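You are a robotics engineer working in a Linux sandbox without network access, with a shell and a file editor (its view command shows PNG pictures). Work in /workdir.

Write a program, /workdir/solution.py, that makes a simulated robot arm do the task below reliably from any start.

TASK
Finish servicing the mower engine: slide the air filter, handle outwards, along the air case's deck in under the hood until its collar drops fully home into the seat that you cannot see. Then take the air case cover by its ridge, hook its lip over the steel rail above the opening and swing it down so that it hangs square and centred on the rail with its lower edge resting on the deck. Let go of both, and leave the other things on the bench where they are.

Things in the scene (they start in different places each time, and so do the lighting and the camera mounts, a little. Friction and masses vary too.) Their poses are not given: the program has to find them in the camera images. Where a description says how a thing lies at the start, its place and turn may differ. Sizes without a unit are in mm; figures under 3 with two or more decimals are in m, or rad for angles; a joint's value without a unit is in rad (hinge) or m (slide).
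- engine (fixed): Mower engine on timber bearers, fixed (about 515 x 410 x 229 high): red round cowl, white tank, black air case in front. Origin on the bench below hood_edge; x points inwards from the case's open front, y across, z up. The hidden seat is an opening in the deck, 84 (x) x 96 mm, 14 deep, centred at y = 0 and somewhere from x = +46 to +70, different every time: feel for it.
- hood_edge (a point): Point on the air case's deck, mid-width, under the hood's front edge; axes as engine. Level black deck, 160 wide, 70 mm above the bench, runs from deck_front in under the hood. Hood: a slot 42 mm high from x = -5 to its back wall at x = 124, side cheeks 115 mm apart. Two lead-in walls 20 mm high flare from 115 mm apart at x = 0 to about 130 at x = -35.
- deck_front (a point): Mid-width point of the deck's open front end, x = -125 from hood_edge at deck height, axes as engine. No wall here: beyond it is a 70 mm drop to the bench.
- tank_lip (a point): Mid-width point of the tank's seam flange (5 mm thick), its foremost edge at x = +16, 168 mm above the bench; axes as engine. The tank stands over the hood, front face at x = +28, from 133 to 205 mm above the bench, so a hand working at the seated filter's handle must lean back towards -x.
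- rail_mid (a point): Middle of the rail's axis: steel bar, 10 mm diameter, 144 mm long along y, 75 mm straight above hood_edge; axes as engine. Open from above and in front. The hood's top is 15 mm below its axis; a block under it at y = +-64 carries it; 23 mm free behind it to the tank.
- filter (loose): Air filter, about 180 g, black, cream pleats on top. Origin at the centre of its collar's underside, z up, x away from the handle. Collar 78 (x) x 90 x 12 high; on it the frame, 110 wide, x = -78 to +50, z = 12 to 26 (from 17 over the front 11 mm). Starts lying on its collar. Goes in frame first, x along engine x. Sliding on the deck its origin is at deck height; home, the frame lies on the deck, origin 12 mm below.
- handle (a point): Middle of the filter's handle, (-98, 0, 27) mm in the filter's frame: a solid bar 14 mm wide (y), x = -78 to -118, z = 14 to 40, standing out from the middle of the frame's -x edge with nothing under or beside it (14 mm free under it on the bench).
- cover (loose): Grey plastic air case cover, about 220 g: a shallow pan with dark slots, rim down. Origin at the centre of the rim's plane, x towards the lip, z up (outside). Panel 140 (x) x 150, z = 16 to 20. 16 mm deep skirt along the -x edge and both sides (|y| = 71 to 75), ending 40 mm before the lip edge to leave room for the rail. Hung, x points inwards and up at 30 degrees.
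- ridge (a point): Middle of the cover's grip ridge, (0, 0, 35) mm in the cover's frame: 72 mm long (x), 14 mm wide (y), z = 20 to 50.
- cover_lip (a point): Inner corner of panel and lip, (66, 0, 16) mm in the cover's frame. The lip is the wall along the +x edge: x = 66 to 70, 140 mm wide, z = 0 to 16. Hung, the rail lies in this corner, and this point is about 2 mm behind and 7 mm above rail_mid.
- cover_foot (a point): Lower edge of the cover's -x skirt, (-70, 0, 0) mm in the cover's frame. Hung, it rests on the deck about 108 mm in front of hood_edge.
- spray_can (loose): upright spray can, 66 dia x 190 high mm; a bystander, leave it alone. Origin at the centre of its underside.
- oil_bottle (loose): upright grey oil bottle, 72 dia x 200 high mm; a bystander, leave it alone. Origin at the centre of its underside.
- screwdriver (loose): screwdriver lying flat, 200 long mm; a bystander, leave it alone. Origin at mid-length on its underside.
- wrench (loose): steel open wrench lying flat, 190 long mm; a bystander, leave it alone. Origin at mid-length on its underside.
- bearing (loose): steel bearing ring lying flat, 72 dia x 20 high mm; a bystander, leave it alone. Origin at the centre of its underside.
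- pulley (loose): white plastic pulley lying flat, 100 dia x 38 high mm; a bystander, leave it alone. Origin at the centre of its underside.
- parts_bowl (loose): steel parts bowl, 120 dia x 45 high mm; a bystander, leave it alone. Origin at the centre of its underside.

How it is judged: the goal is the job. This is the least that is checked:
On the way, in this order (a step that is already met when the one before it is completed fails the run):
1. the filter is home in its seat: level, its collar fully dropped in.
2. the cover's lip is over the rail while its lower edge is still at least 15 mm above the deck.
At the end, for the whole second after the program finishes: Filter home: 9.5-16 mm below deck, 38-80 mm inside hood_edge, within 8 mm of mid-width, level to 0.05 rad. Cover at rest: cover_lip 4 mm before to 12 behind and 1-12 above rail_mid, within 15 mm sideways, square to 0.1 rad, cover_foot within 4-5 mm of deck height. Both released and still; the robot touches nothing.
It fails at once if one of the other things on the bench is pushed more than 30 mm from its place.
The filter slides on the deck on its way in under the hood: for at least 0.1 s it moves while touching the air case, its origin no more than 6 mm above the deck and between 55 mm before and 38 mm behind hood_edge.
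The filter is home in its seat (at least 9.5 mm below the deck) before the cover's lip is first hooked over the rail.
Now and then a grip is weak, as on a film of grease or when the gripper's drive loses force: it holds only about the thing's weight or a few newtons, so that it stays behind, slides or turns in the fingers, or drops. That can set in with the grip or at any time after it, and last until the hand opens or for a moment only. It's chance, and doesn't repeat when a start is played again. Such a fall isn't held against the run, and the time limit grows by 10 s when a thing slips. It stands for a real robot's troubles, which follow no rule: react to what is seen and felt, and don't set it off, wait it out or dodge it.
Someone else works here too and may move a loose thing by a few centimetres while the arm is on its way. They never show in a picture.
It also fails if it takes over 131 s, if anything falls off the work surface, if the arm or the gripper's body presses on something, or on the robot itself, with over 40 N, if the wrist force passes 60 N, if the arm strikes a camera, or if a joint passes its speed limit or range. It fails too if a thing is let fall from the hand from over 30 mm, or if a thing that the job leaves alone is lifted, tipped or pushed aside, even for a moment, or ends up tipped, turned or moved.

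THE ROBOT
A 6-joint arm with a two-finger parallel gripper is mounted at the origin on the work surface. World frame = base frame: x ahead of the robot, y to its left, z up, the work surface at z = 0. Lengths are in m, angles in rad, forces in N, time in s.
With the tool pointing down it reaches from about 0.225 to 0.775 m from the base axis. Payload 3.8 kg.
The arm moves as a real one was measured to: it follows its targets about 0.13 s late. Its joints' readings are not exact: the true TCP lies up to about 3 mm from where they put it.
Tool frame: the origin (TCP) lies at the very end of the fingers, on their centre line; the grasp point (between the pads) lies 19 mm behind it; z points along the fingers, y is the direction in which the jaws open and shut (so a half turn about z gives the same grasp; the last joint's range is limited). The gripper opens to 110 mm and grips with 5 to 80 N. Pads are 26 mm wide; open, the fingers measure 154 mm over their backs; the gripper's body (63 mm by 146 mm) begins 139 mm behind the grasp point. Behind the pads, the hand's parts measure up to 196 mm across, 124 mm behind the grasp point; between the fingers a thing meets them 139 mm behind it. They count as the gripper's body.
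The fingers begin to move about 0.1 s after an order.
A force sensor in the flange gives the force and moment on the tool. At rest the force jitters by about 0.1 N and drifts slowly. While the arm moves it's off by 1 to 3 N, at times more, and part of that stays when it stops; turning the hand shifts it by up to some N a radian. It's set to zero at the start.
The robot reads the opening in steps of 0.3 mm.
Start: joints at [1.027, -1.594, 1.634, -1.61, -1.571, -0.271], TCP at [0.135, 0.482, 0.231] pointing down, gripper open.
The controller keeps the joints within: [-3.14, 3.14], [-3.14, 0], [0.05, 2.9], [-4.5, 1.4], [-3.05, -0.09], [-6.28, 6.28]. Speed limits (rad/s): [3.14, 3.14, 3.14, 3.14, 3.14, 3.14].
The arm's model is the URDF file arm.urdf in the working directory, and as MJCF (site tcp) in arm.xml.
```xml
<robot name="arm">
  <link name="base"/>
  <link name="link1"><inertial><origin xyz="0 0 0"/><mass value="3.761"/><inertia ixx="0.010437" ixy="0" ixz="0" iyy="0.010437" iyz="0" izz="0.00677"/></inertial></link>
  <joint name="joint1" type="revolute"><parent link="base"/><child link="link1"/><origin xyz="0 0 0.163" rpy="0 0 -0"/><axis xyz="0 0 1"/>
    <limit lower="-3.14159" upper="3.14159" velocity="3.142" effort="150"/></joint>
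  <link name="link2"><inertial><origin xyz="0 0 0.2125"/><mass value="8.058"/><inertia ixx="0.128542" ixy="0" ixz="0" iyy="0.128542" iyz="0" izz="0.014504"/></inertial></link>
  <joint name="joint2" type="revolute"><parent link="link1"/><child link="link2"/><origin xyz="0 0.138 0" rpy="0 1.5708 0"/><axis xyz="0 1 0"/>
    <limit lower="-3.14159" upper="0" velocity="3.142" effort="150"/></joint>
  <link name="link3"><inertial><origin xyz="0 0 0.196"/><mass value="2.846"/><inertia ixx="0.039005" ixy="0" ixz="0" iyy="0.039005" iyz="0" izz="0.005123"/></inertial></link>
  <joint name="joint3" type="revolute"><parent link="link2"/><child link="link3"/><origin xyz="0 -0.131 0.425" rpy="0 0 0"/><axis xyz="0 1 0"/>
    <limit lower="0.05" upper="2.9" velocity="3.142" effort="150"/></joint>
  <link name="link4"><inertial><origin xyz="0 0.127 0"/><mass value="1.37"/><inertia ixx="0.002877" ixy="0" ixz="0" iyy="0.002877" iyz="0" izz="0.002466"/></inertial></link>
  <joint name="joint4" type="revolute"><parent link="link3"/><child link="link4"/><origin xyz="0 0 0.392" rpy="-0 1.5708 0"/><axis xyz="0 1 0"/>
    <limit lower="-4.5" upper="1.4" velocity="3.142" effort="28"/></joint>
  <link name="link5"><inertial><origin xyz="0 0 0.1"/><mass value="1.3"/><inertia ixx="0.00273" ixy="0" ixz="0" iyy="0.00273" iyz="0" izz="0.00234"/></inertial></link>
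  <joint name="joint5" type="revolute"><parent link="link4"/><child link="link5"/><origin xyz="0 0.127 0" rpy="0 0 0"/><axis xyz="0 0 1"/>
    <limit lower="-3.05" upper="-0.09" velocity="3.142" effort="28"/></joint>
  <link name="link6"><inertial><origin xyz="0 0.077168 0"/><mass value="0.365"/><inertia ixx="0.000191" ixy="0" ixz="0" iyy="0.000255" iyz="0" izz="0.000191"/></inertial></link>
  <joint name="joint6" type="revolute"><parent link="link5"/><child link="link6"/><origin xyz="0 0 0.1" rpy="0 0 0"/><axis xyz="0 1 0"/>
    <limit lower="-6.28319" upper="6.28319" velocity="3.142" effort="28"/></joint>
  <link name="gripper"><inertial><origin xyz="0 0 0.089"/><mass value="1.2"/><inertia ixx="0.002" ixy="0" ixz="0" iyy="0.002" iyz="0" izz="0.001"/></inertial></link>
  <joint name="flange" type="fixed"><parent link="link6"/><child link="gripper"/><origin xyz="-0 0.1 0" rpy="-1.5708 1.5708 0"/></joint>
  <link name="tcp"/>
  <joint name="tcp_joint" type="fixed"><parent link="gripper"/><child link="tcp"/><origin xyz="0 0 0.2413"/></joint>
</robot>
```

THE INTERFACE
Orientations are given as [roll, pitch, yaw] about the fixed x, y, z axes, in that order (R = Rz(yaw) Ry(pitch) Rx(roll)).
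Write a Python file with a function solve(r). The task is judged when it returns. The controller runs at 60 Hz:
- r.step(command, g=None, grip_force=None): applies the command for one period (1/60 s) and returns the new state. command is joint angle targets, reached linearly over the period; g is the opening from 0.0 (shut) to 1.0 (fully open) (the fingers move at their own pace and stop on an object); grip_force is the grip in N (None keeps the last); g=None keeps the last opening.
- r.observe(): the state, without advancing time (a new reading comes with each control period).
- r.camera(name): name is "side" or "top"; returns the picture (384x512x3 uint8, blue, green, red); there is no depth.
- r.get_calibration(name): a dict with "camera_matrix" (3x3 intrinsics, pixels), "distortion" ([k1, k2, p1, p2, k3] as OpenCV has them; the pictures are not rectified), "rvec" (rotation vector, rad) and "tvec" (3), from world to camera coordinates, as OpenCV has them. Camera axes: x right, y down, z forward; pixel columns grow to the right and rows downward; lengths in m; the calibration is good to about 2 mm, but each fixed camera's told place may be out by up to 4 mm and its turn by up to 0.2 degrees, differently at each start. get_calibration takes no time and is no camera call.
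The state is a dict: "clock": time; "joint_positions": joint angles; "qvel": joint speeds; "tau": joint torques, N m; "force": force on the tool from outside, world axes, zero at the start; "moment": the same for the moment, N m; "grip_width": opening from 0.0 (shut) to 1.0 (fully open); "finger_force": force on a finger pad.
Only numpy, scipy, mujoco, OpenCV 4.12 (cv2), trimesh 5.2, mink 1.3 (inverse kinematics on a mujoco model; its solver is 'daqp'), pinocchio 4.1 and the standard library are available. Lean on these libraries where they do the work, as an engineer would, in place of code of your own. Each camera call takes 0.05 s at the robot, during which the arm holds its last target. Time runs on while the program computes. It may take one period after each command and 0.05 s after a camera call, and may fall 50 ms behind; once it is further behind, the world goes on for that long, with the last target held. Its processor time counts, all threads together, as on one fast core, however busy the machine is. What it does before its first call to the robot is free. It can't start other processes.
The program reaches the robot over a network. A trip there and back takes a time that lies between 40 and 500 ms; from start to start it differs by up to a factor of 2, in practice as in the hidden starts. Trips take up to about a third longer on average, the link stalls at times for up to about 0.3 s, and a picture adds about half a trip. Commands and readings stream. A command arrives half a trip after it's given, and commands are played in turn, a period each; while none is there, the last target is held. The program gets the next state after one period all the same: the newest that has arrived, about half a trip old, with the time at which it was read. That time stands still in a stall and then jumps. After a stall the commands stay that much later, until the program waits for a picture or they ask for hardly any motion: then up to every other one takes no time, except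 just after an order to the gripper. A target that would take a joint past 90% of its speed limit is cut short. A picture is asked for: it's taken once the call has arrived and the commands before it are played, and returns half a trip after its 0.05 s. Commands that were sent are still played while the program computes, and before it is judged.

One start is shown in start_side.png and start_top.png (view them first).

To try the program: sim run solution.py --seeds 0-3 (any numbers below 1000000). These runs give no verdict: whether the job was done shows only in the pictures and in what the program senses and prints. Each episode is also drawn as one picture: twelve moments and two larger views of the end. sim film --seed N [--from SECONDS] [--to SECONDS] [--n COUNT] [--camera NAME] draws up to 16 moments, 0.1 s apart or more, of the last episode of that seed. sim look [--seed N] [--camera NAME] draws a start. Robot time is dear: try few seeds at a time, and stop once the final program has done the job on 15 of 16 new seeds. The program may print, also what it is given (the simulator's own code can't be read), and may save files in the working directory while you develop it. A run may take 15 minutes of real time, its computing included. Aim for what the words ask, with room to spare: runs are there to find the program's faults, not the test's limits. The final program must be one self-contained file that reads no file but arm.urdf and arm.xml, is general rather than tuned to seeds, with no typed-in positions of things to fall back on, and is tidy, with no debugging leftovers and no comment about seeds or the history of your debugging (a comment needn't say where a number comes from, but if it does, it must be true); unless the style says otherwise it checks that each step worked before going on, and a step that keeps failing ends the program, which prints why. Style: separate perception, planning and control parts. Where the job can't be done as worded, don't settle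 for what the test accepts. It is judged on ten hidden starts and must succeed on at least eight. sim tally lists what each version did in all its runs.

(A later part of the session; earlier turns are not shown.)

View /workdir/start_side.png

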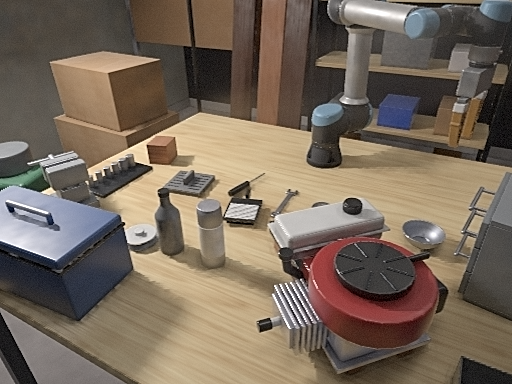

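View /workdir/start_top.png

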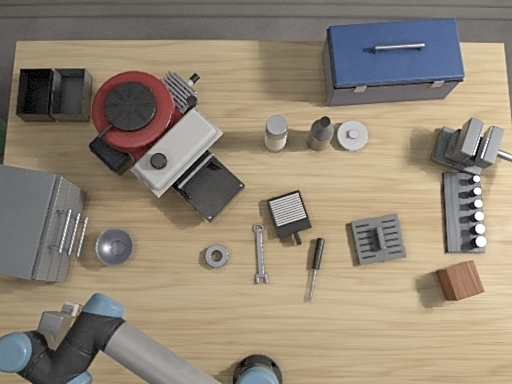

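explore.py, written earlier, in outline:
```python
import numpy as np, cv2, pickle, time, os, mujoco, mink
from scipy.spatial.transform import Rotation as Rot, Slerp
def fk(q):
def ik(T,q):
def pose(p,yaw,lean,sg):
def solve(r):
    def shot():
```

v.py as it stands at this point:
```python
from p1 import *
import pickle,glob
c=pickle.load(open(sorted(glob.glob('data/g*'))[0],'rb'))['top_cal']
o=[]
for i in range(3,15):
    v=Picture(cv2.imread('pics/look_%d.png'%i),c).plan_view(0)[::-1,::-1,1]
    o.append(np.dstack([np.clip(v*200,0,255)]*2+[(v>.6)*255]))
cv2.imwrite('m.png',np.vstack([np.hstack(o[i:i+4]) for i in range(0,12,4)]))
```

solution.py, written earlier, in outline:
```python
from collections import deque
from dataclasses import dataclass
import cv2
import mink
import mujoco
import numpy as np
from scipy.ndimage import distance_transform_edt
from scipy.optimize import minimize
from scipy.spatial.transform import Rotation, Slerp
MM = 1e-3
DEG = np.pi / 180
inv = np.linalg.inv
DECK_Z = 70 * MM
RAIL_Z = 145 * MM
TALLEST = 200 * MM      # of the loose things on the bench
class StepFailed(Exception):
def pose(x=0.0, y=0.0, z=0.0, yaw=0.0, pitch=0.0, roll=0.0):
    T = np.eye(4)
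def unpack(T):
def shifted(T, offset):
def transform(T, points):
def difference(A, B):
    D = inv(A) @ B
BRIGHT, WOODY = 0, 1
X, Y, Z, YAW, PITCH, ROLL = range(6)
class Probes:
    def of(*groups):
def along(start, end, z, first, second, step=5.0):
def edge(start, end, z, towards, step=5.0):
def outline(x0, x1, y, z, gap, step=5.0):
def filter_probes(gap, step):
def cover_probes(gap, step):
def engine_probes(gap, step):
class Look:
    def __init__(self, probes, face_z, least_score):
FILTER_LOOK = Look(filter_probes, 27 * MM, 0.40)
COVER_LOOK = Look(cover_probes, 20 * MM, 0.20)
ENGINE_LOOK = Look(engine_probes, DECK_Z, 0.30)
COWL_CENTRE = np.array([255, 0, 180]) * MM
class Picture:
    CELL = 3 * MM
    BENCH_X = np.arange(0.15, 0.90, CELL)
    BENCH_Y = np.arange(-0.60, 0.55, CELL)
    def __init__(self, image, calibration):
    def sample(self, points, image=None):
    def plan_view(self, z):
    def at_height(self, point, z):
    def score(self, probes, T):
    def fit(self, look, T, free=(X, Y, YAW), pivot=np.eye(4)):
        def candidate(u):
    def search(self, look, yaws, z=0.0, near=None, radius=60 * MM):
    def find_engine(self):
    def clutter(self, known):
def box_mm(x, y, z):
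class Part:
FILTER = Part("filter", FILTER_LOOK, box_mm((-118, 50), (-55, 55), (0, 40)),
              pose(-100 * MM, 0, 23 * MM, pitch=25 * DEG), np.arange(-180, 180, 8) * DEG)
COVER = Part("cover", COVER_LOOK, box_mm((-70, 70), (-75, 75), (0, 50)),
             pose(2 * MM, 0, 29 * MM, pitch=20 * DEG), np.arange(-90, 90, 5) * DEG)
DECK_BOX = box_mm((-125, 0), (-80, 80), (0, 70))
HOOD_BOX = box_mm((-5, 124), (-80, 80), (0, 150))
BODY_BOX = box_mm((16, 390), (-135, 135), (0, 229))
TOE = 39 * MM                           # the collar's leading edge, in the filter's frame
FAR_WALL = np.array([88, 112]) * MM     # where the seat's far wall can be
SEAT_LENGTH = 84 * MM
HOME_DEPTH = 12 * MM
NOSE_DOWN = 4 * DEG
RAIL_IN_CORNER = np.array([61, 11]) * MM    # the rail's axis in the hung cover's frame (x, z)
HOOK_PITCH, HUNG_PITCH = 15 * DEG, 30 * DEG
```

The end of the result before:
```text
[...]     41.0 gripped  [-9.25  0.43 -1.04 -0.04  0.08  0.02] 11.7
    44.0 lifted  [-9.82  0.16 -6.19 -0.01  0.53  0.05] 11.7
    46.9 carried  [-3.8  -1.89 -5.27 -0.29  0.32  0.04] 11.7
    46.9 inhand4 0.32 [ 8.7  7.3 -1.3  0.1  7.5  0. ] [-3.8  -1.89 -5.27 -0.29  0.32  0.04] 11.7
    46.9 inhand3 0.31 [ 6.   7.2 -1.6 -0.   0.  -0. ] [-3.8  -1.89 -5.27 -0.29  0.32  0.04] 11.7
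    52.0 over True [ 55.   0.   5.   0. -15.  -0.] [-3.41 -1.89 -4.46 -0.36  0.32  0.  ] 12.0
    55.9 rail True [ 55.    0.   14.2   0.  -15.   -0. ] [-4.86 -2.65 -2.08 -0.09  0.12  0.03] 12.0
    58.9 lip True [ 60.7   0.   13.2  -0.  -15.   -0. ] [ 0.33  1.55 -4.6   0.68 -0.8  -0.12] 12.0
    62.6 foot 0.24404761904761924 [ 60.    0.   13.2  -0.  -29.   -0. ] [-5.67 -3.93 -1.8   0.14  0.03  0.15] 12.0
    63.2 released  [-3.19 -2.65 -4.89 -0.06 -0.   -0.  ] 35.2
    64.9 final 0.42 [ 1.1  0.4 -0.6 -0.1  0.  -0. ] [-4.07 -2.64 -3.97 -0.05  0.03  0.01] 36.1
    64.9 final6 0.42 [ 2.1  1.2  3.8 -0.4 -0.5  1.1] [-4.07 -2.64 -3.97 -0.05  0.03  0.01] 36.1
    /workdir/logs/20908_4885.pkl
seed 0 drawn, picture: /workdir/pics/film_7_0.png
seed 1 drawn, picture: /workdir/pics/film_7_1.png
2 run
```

```bash
cd /workdir; cat > pl.py <<'E'
import sys,pickle,numpy as np,cv2
from solution import *
from explore import fk
d=pickle.load(open(sys.argv[1],'rb'));L=d['log']
t0,t1=(float(sys.argv[2]),float(sys.argv[3])) if len(sys.argv)>3 else (0,200)
E=Picture(d['pics'][0][1],d['cal']['top']).find_engine();Ei=inv(E)
rows=[]
for q,g,f,s in L:
    if not t0<=s['clock']<=t1: continue
    A=fk(s['joint_positions'])@Arm.HAND_TO_TCP;C=fk(q)@Arm.HAND_TO_TCP
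    M=s['moment']-2.6*np.cross(A[:3,2],[0,0,1])
    y=A[:3,1];x=np.cross(y,[0,0,1]);R=np.array([x,y,[0,0,1]])
    rows.append(np.r_[s['clock'],(Ei@A)[:3,3]*1e3,(Ei@C)[:3,3]*1e3,R@s['force'],R@M,s['grip_width']*110,s['finger_force']])
D=np.array(rows);W=1700;H=170
pan=[('x',[1,4]),('z',[3,6]),('F xyz',[7,8,9]),('M xyz',[10,11,12]),('w,ff',[13,14])]
im=np.full((H*len(pan)+H*2+20,W,3),255,'u1');y0=0
X=60+(D[:,0]-D[0,0])/(D[-1,0]-D[0,0])*(W-70)
for n,c in pan:
    h=H*2 if n[0] in'FM' else H
    lo,hi=D[:,c].min(),D[:,c].max()+1e-6
    for v in np.linspace(lo,hi,7):
        y=int(y0+h-10-(v-lo)/(hi-lo)*(h-20));cv2.line(im,(60,y),(W,y),(225,)*3);cv2.putText(im,'%.2f'%v,(0,y+4),0,.4,(0,0,0))
    for k,col in zip(c,[(0,0,255),(0,150,0),(255,0,0)]): cv2.polylines(im,[np.c_[X,y0+h-10-(D[:,k]-lo)/(hi-lo)*(h-20)].astype('i')],False,col)
    cv2.putText(im,n,(70,y0+20),0,.5,(0,0,0));y0+=h
for t in np.arange(np.ceil(D[0,0]),D[-1,0],1 if D[-1,0]-D[0,0]<40 else 5):
    x=int(np.interp(t,D[:,0],X));cv2.line(im,(x,0),(x,y0),(225,)*3);cv2.putText(im,'%d'%t,(x-8,y0+14),0,.4,(0,0,0))
cv2.imwrite(sys.argv[4] if len(sys.argv)>4 else 'm.png',im)
E
python pl.py logs/20909_4884.pkl 14 33.6 a.png; python pl.py logs/20908_4885.pkl 8.5 33 b.png
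```

View /workdir/pics/film_7_0.png

View /workdir/a.png

View /workdir/b.png

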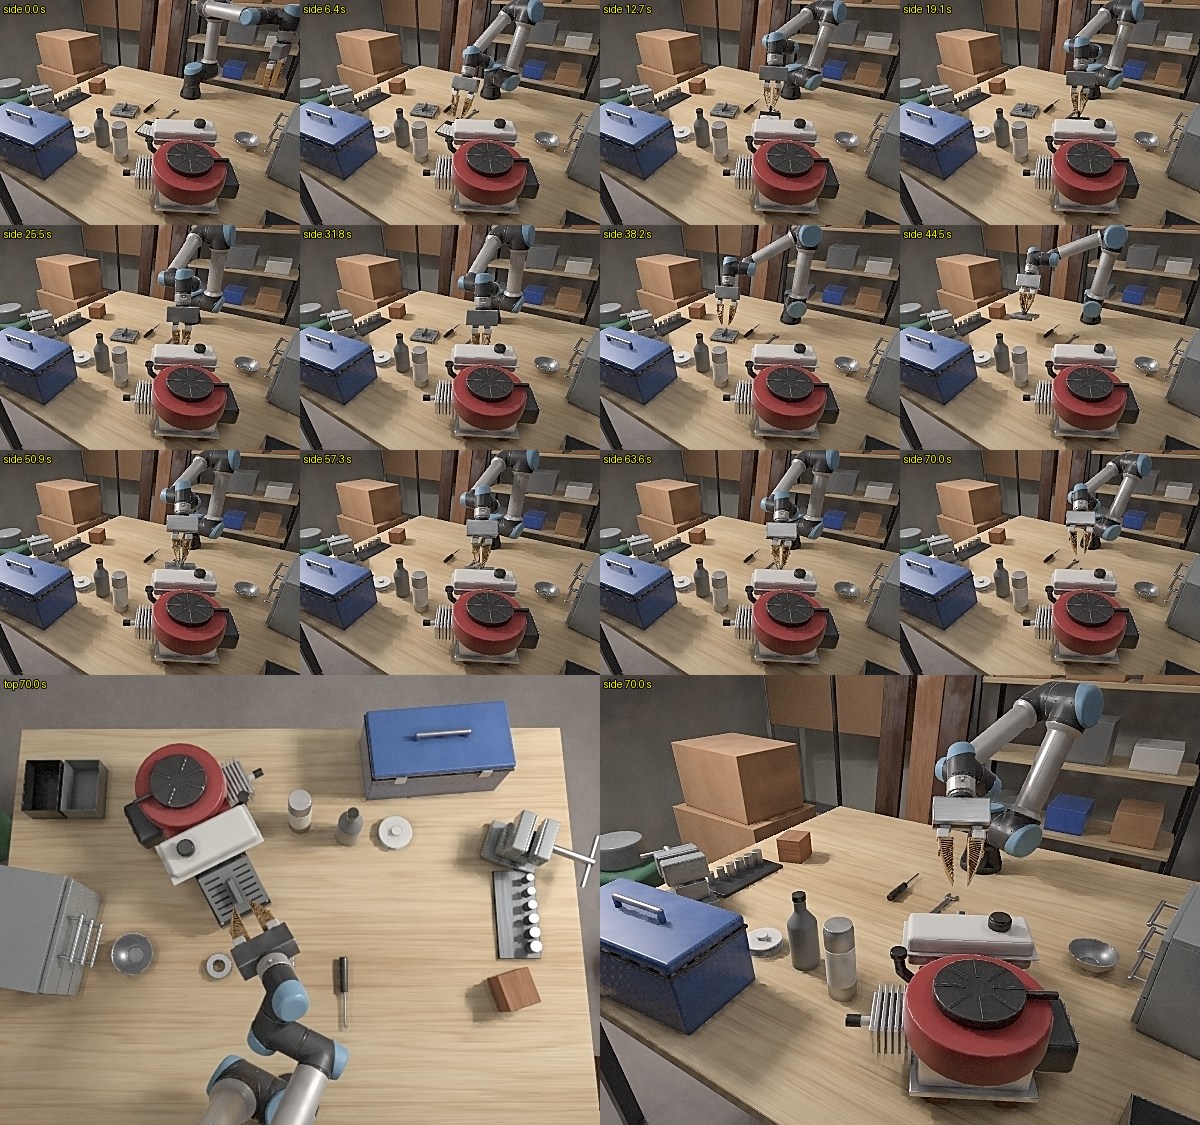

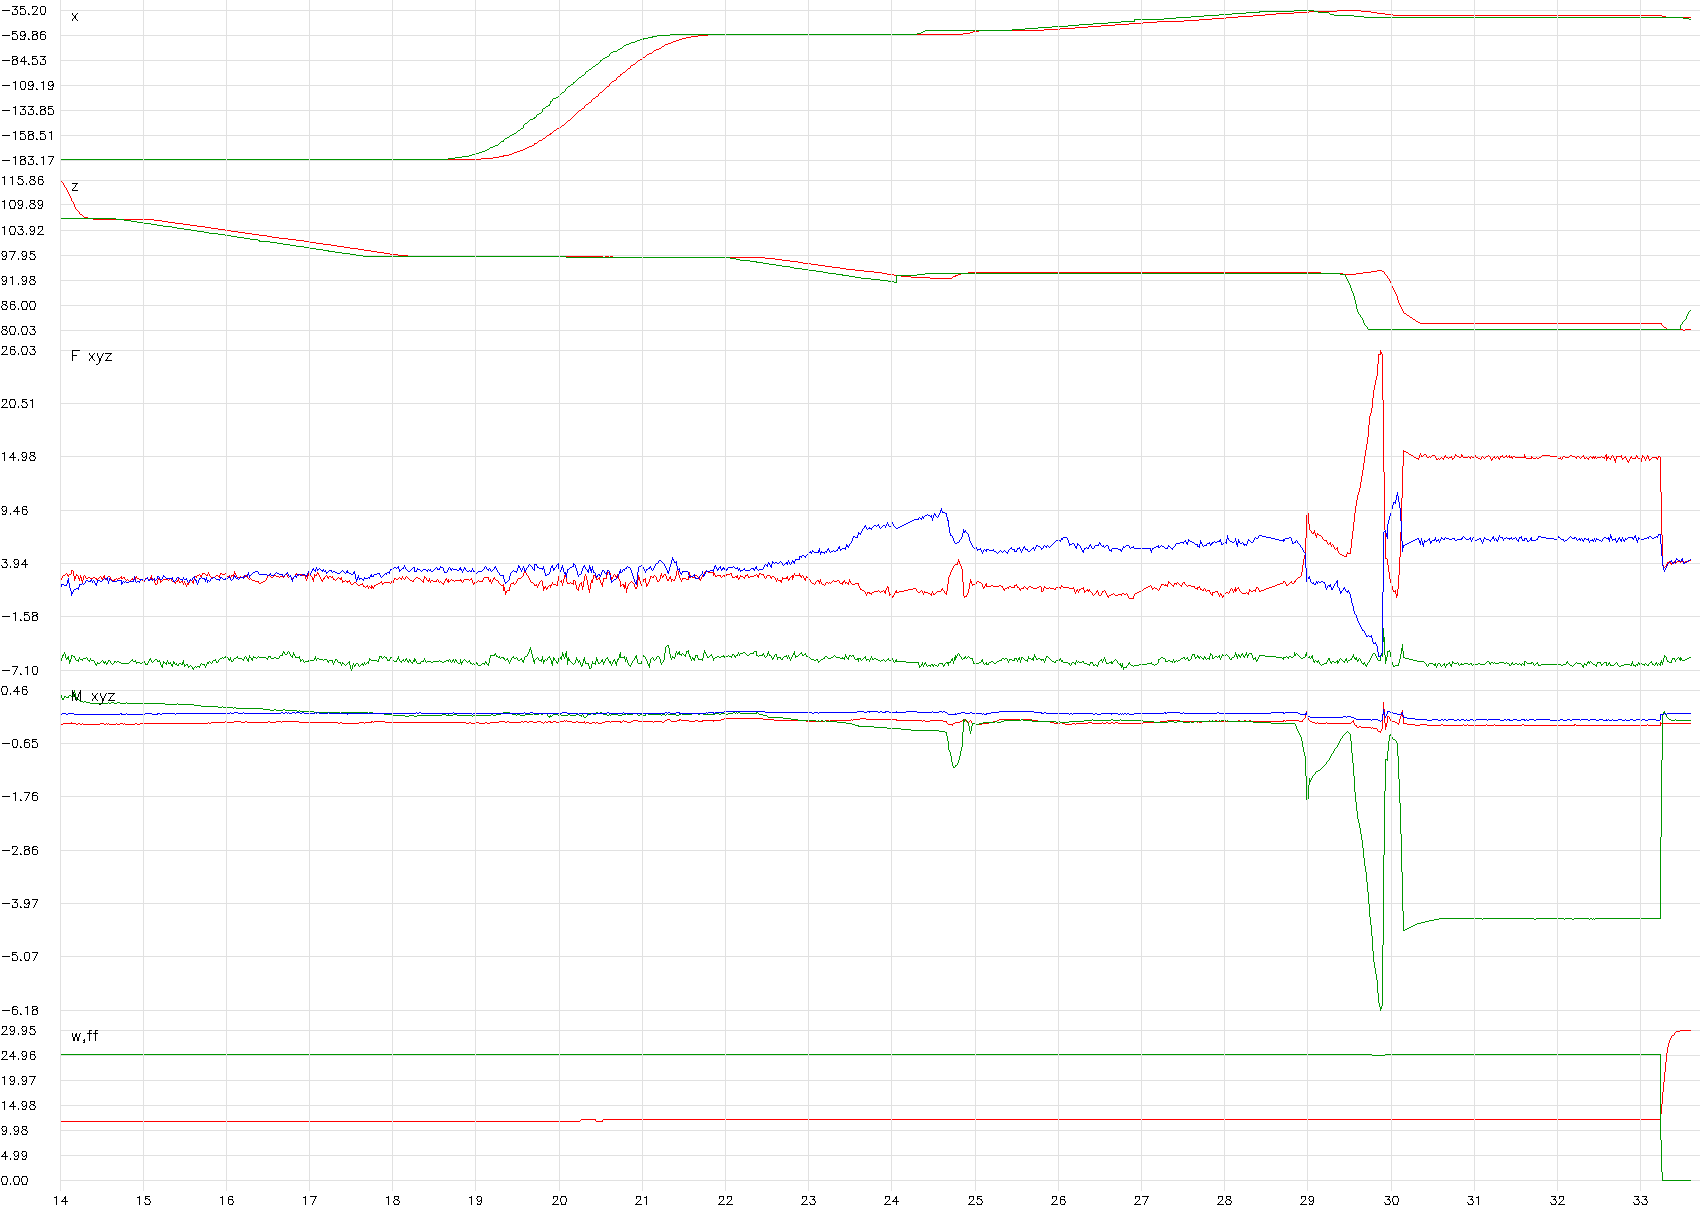

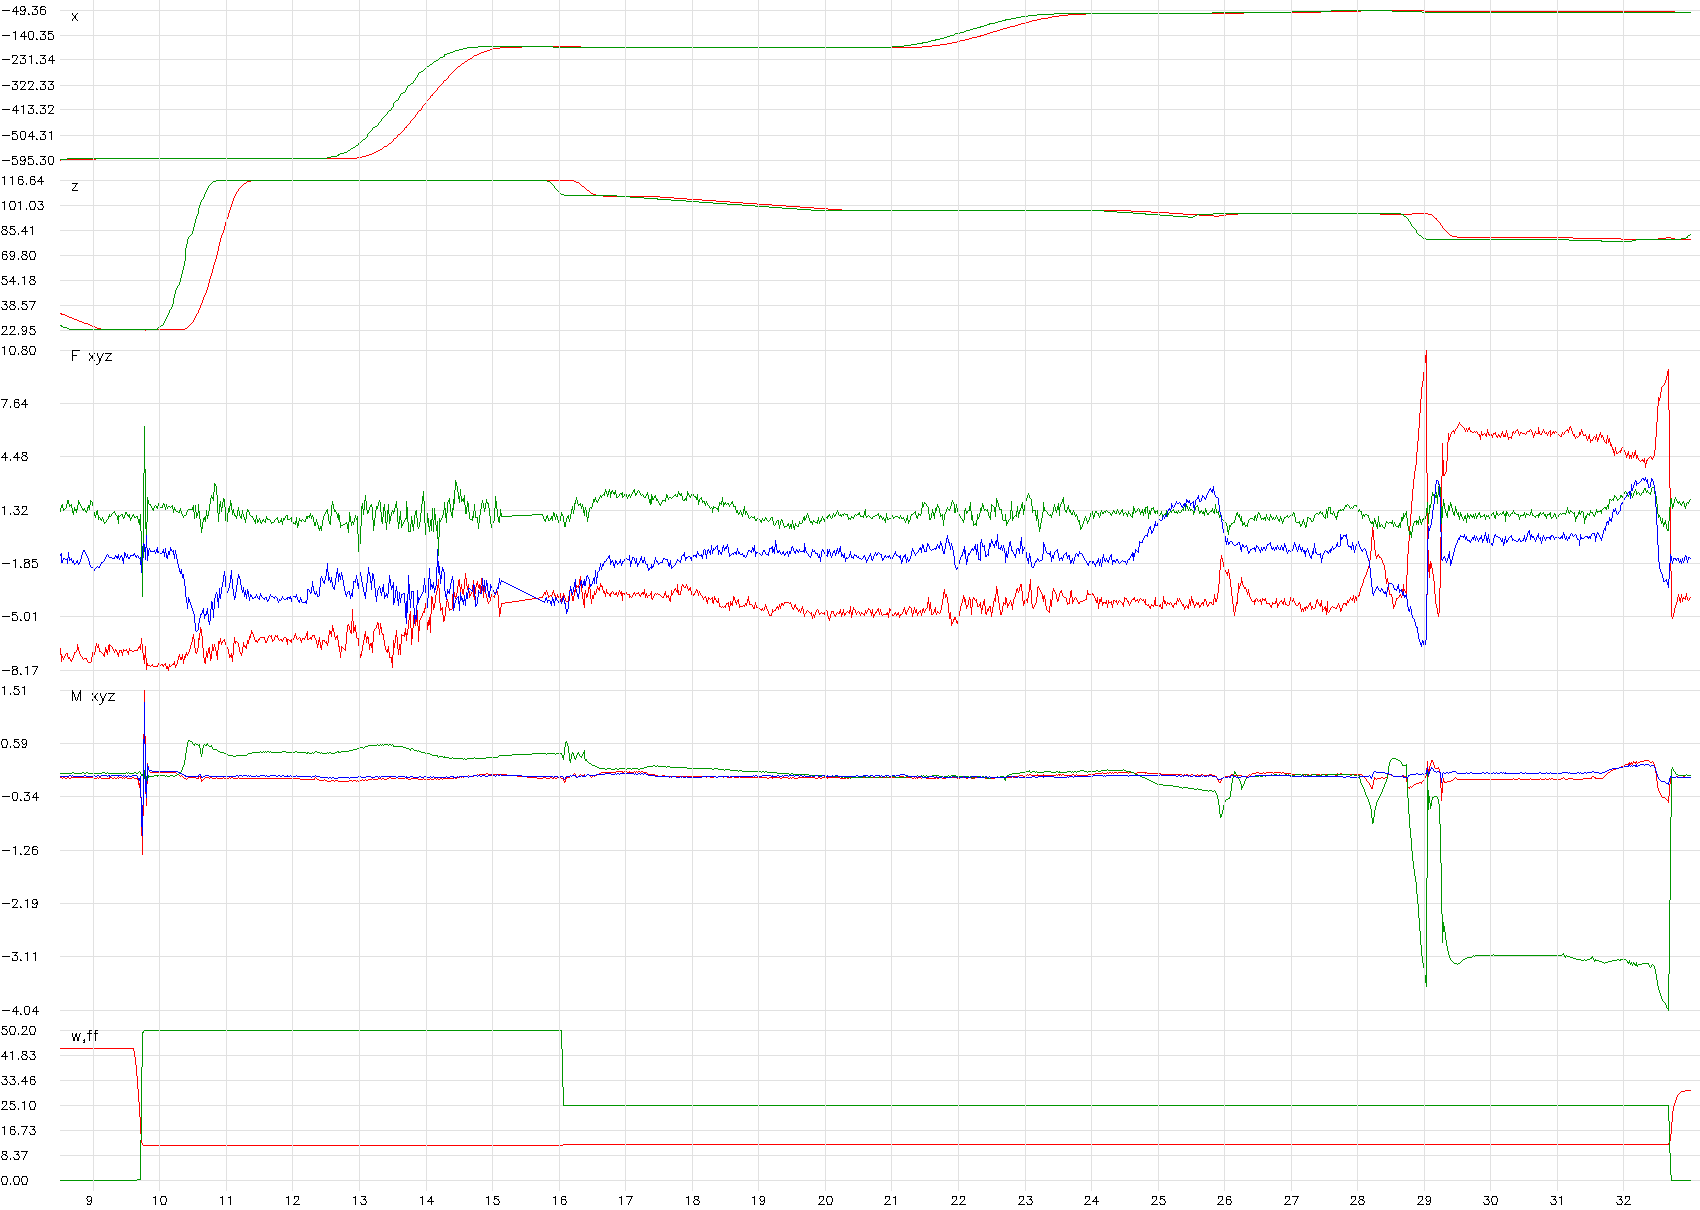

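```bash
cd /workdir; python pl.py logs/20908_4885.pkl 40 64 a.png; cat > v.py <<'E'
import pickle,glob,cv2,numpy as np,sys
from solution import *
from explore import fk
rows=[]
for f in sys.argv[1:]:
    d=pickle.load(open(f,'rb'));L=d['log'];Q=np.array([l[0] for l in L]);v=np.abs(np.diff(Q,axis=0))*60
    k=np.unravel_index(v.argmax(),v.shape);print(v.max(),k,L[k[0]][3]['clock']);V=np.array([l[3]['qvel'] for l in L]);k=np.unravel_index(abs(V).argmax(),V.shape);print(V[k],k,L[k[0]][3]['clock'])
    row=[]
    for n,im,s in d['pics'][1:]:
        if n!='top':continue
        c=d['cal'][n];u,v=cv2.projectPoints(fk(s['joint_positions'])[:3,3].copy(),c['rvec'],c['tvec'],c['camera_matrix'],c['distortion'])[0].ravel().astype(int)
        row.append(cv2.resize(cv2.getRectSubPix(im,(110,110),(float(u),float(v-10))),(330,330),interpolation=cv2.INTER_CUBIC))
    row+=[row[0]*0]*(-len(row)%5)
    rows+=[np.hstack(row[i:i+5]) for i in range(0,len(row),5)]
cv2.imwrite('m.png',np.vstack(rows))
E
python v.py logs/*.pkl
```

View /workdir/a.png

View /workdir/m.png

```text
3.1480185008101187 (np.int64(122), np.int64(0)) 3.0667
-2.820115234110123 (np.int64(156), np.int64(0)) 3.625
1.573567060858498 (np.int64(115), np.int64(0)) 2.85
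-1.5446392348130087 (np.int64(142), np.int64(0)) 3.3083
```

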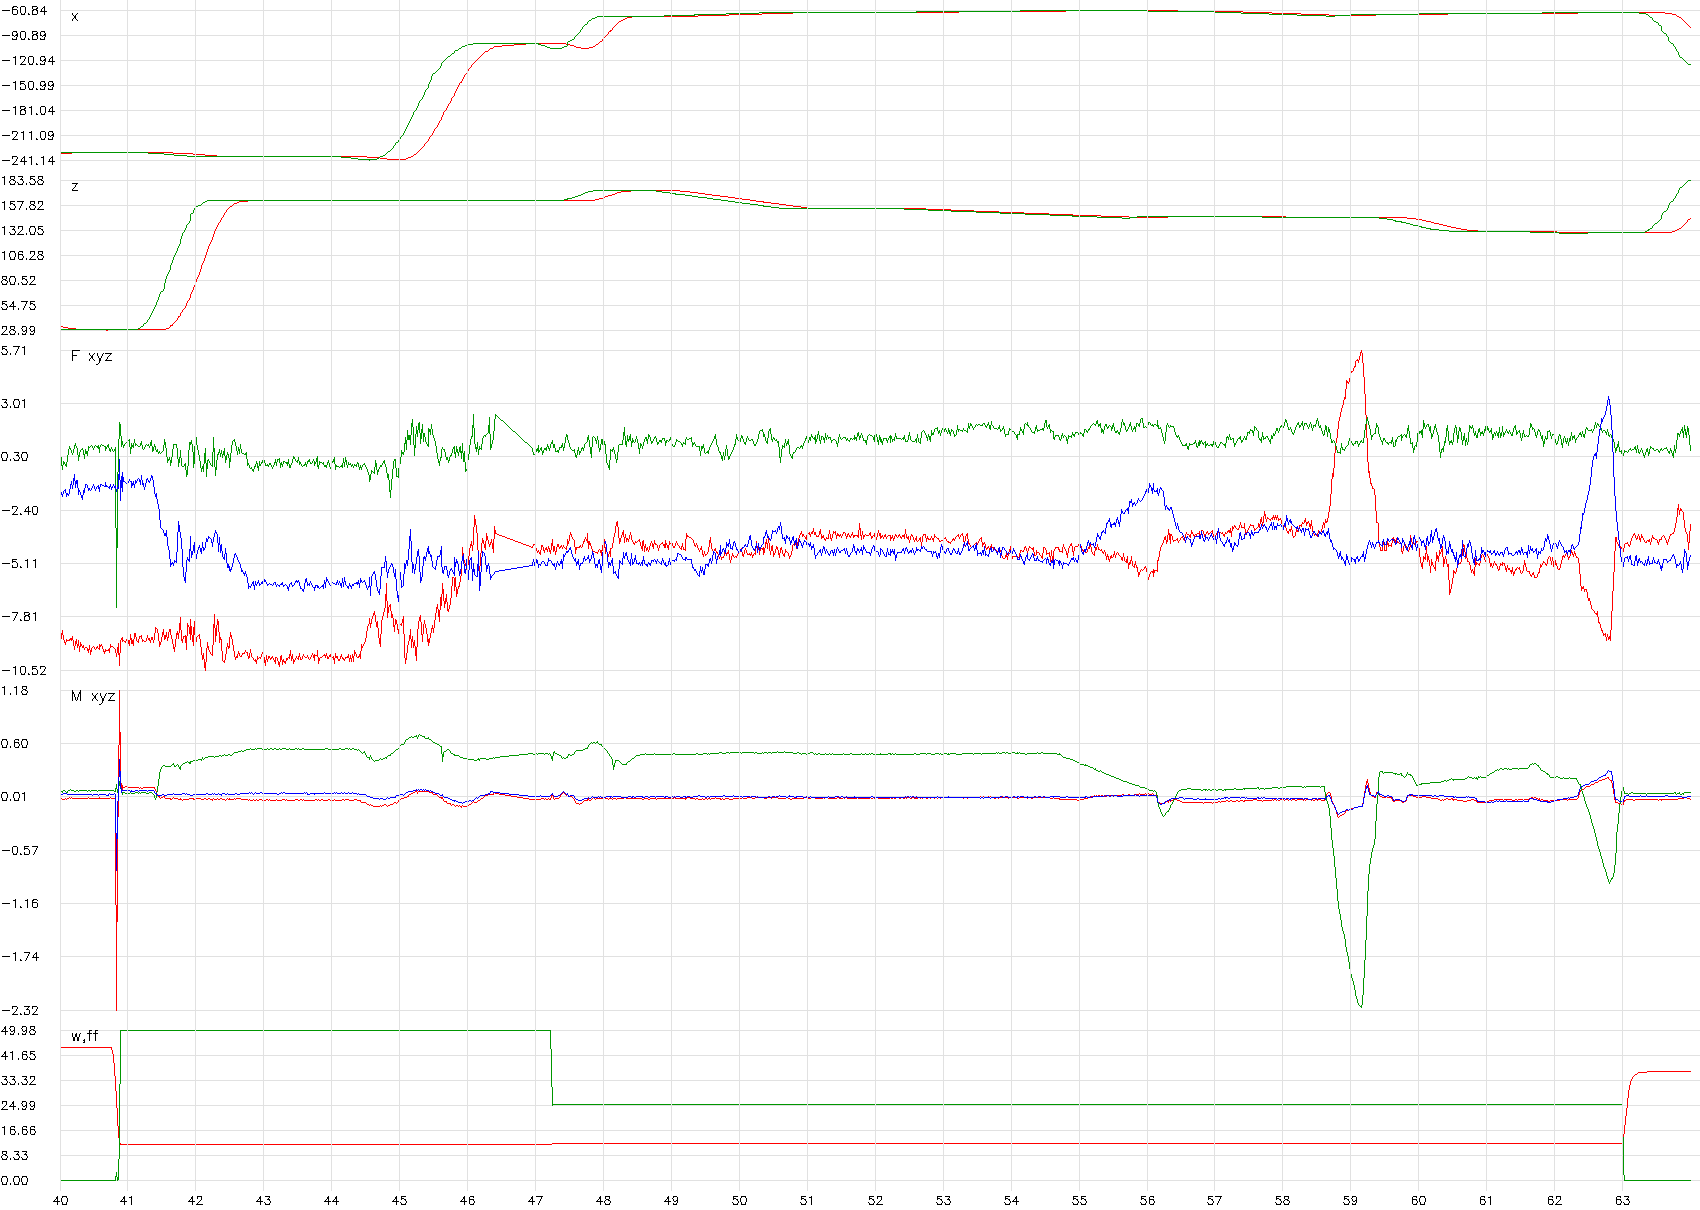

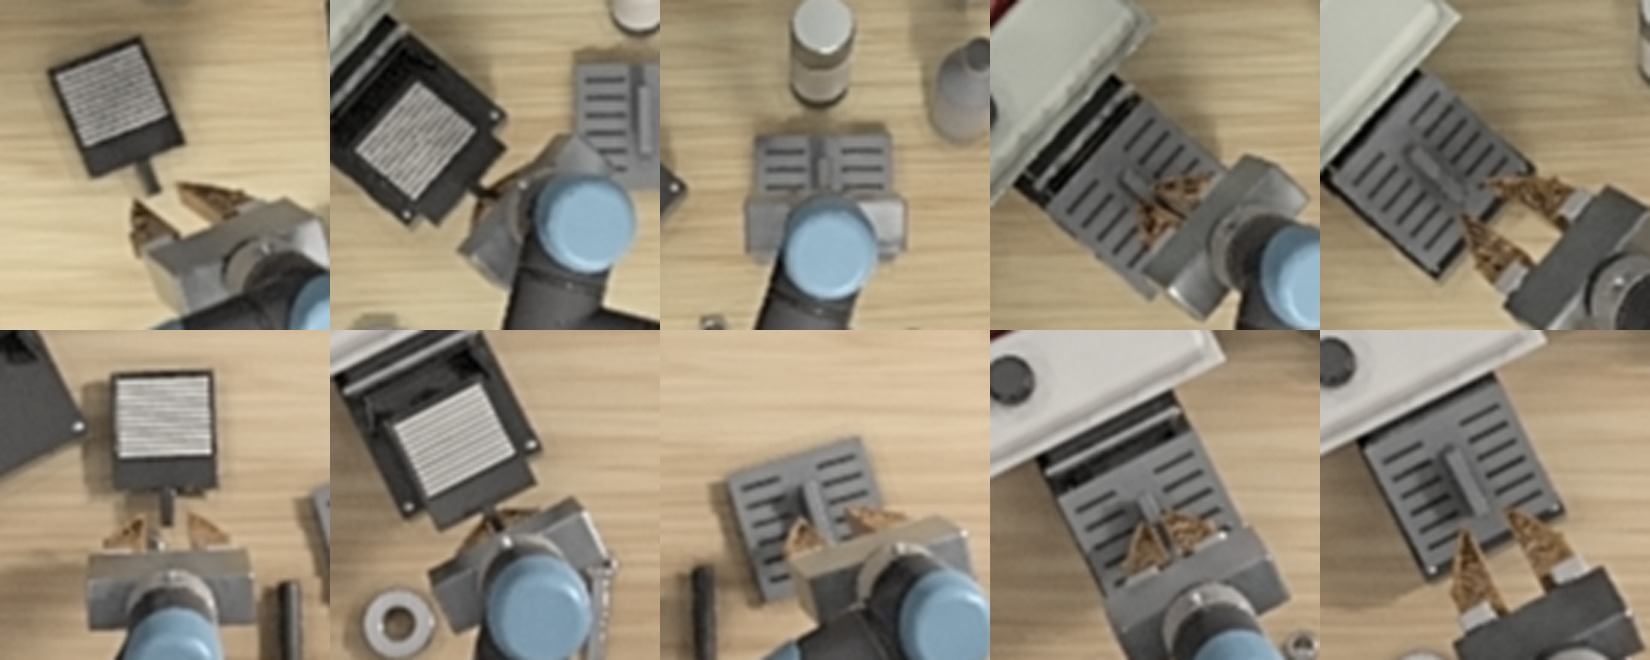

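```bash
cd /workdir; cat > v2.py <<'E'
import pickle,glob,cv2,numpy as np,sys
from solution import *
from explore import fk
np.set_printoptions(precision=2,suppress=True,linewidth=200)
for f,spans in (('logs/20908_4885.pkl',[(11.3,15.2),(43.5,46.4)]),('logs/20909_4884.pkl',[(10.7,13),(44.6,48)])):
    d=pickle.load(open(f,'rb'));S={l[3]['clock']:l[3] for l in d['log']}
    for a,b in spans:
        s=[S[t] for t in sorted(S) if a<t<b];t=np.array([x['clock'] for x in s]);H=np.array([fk(x['joint_positions'])@Arm.HAND_TO_TCP for x in s])
        M=np.array([x['moment'] for x in s])-2.6*np.cross(H[:,:3,2],[0,0,1]);p=H[:,:3,3]+.1*H[:,:3,2];r=[]
        for i in range(12,len(t),10):
            w=slice(i-12,i);acc=2*np.polyfit(t[w]-t[i],p[w],2)[0];h=H[i-6];m=M[w].mean(0)
            r.append([m@h[:3,1],(m-2.6/9.81*np.cross(h[:3,2],acc))@h[:3,1]])
        r=np.array(r);print((r-r[0]).T)
    P=Picture(d['pics'][-1][1],d['cal']['top']);F,sc=P.search(FILTER_LOOK,FILTER.yaws);print('no filter',sc,F[:3,3])
for f in sorted(glob.glob('data/g*')):
    d=pickle.load(open(f,'rb'));im=d['top'].copy();c=d['top_cal'];P=Picture(im,c)
    for p in (FILTER,COVER):
        T,_=P.search(p.look,p.yaws);u=cv2.projectPoints(T[:3,3].copy(),c['rvec'],c['tvec'],c['camera_matrix'],c['distortion'])[0].ravel()
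        i2=im.copy();cv2.circle(i2,tuple(u.astype(int)),38,tuple(np.median(im,(0,1))),-1)
        F,sc=Picture(i2,c).search(p.look,p.yaws);print(p.name,'false %.2f'%sc,F[:2,3],end=' ')
        F,sc=P.fit(p.look,T,range(6));print('6dof',unpack(inv(T)@F)*[1e3,1e3,1e3,57,57,57],'%.3f'%(sc-_))
E
python v2.py
```

```text
[[ 0.    0.02  0.01  0.01  0.01  0.    0.    0.    0.03  0.07  0.12  0.14  0.13  0.09  0.03 -0.02 -0.06 -0.09 -0.1  -0.09 -0.09]
 [ 0.    0.01  0.01  0.01  0.    0.01  0.02  0.01  0.01  0.02  0.03  0.04  0.03  0.02  0.01 -0.01 -0.02 -0.03 -0.03 -0.03 -0.03]]
[[ 0.   -0.    0.    0.    0.   -0.03 -0.11 -0.08  0.02  0.12  0.14  0.08 -0.01 -0.07 -0.1  -0.11]
 [ 0.   -0.    0.    0.    0.   -0.01 -0.03 -0.02 -0.    0.02  0.02  0.01 -0.01 -0.04 -0.05 -0.06]]
no filter 0.2993381144801295 [0.66 0.24 0.  ]
[[ 0.    0.    0.01  0.01  0.   -0.   -0.    0.03  0.07  0.09  0.13  0.12]
 [ 0.    0.    0.    0.    0.   -0.    0.    0.03  0.06  0.07  0.1   0.11]]
[[ 0.    0.    0.    0.    0.01  0.02  0.04  0.05  0.05  0.05  0.04  0.02 -0.    0.   -0.02 -0.02 -0.02 -0.01 -0.02]
 [ 0.    0.    0.    0.    0.    0.01  0.01  0.02  0.02  0.02  0.02  0.01  0.    0.02  0.01  0.01  0.01  0.02  0.01]]
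no filter 0.2628793875210571 [0.62 0.21 0.  ]
filter false 0.23 [0.79 0.33] 6dof [1.61 0.23 0.03 0.6  3.61 0.67] -0.002
cover false 0.17 [ 0.53 -0.34] 6dof [-0.07  0.36  0.93  0.28  0.26  1.21] 0.000
filter false 0.21 [ 0.42 -0.24] 6dof [-0.21  0.15  5.11  0.01  1.96  0.26] 0.000
cover false 0.13 [ 0.56 -0.04] 6dof [ 0.19 -0.11  0.   -0.03  0.41 -0.36] 0.000
filter false 0.27 [0.72 0.22] 6dof [ 0.91  1.56 -1.05  0.12  1.75  3.51] -0.000
cover false 0.14 [ 0.55 -0.13] 6dof [-0.15  0.61  1.25  0.14  0.24  1.02] 0.001
filter false 0.27 [ 0.56 -0.1 ] 6dof [0.17 0.42 0.08 0.2  0.31 0.97] -0.000
cover false 0.12 [0.74 0.22] 6dof [-0.17  0.45  2.06  0.26  0.82  1.42] 0.002
filter false 0.25 [ 0.74 -0.31] 6dof [ 0.77  0.19 -1.93  0.04  0.82  1.03] 0.001
cover false 0.13 [ 0.66 -0.15] 6dof [ 0.45  0.54 -1.27  0.15  1.06  2.09] 0.000
```

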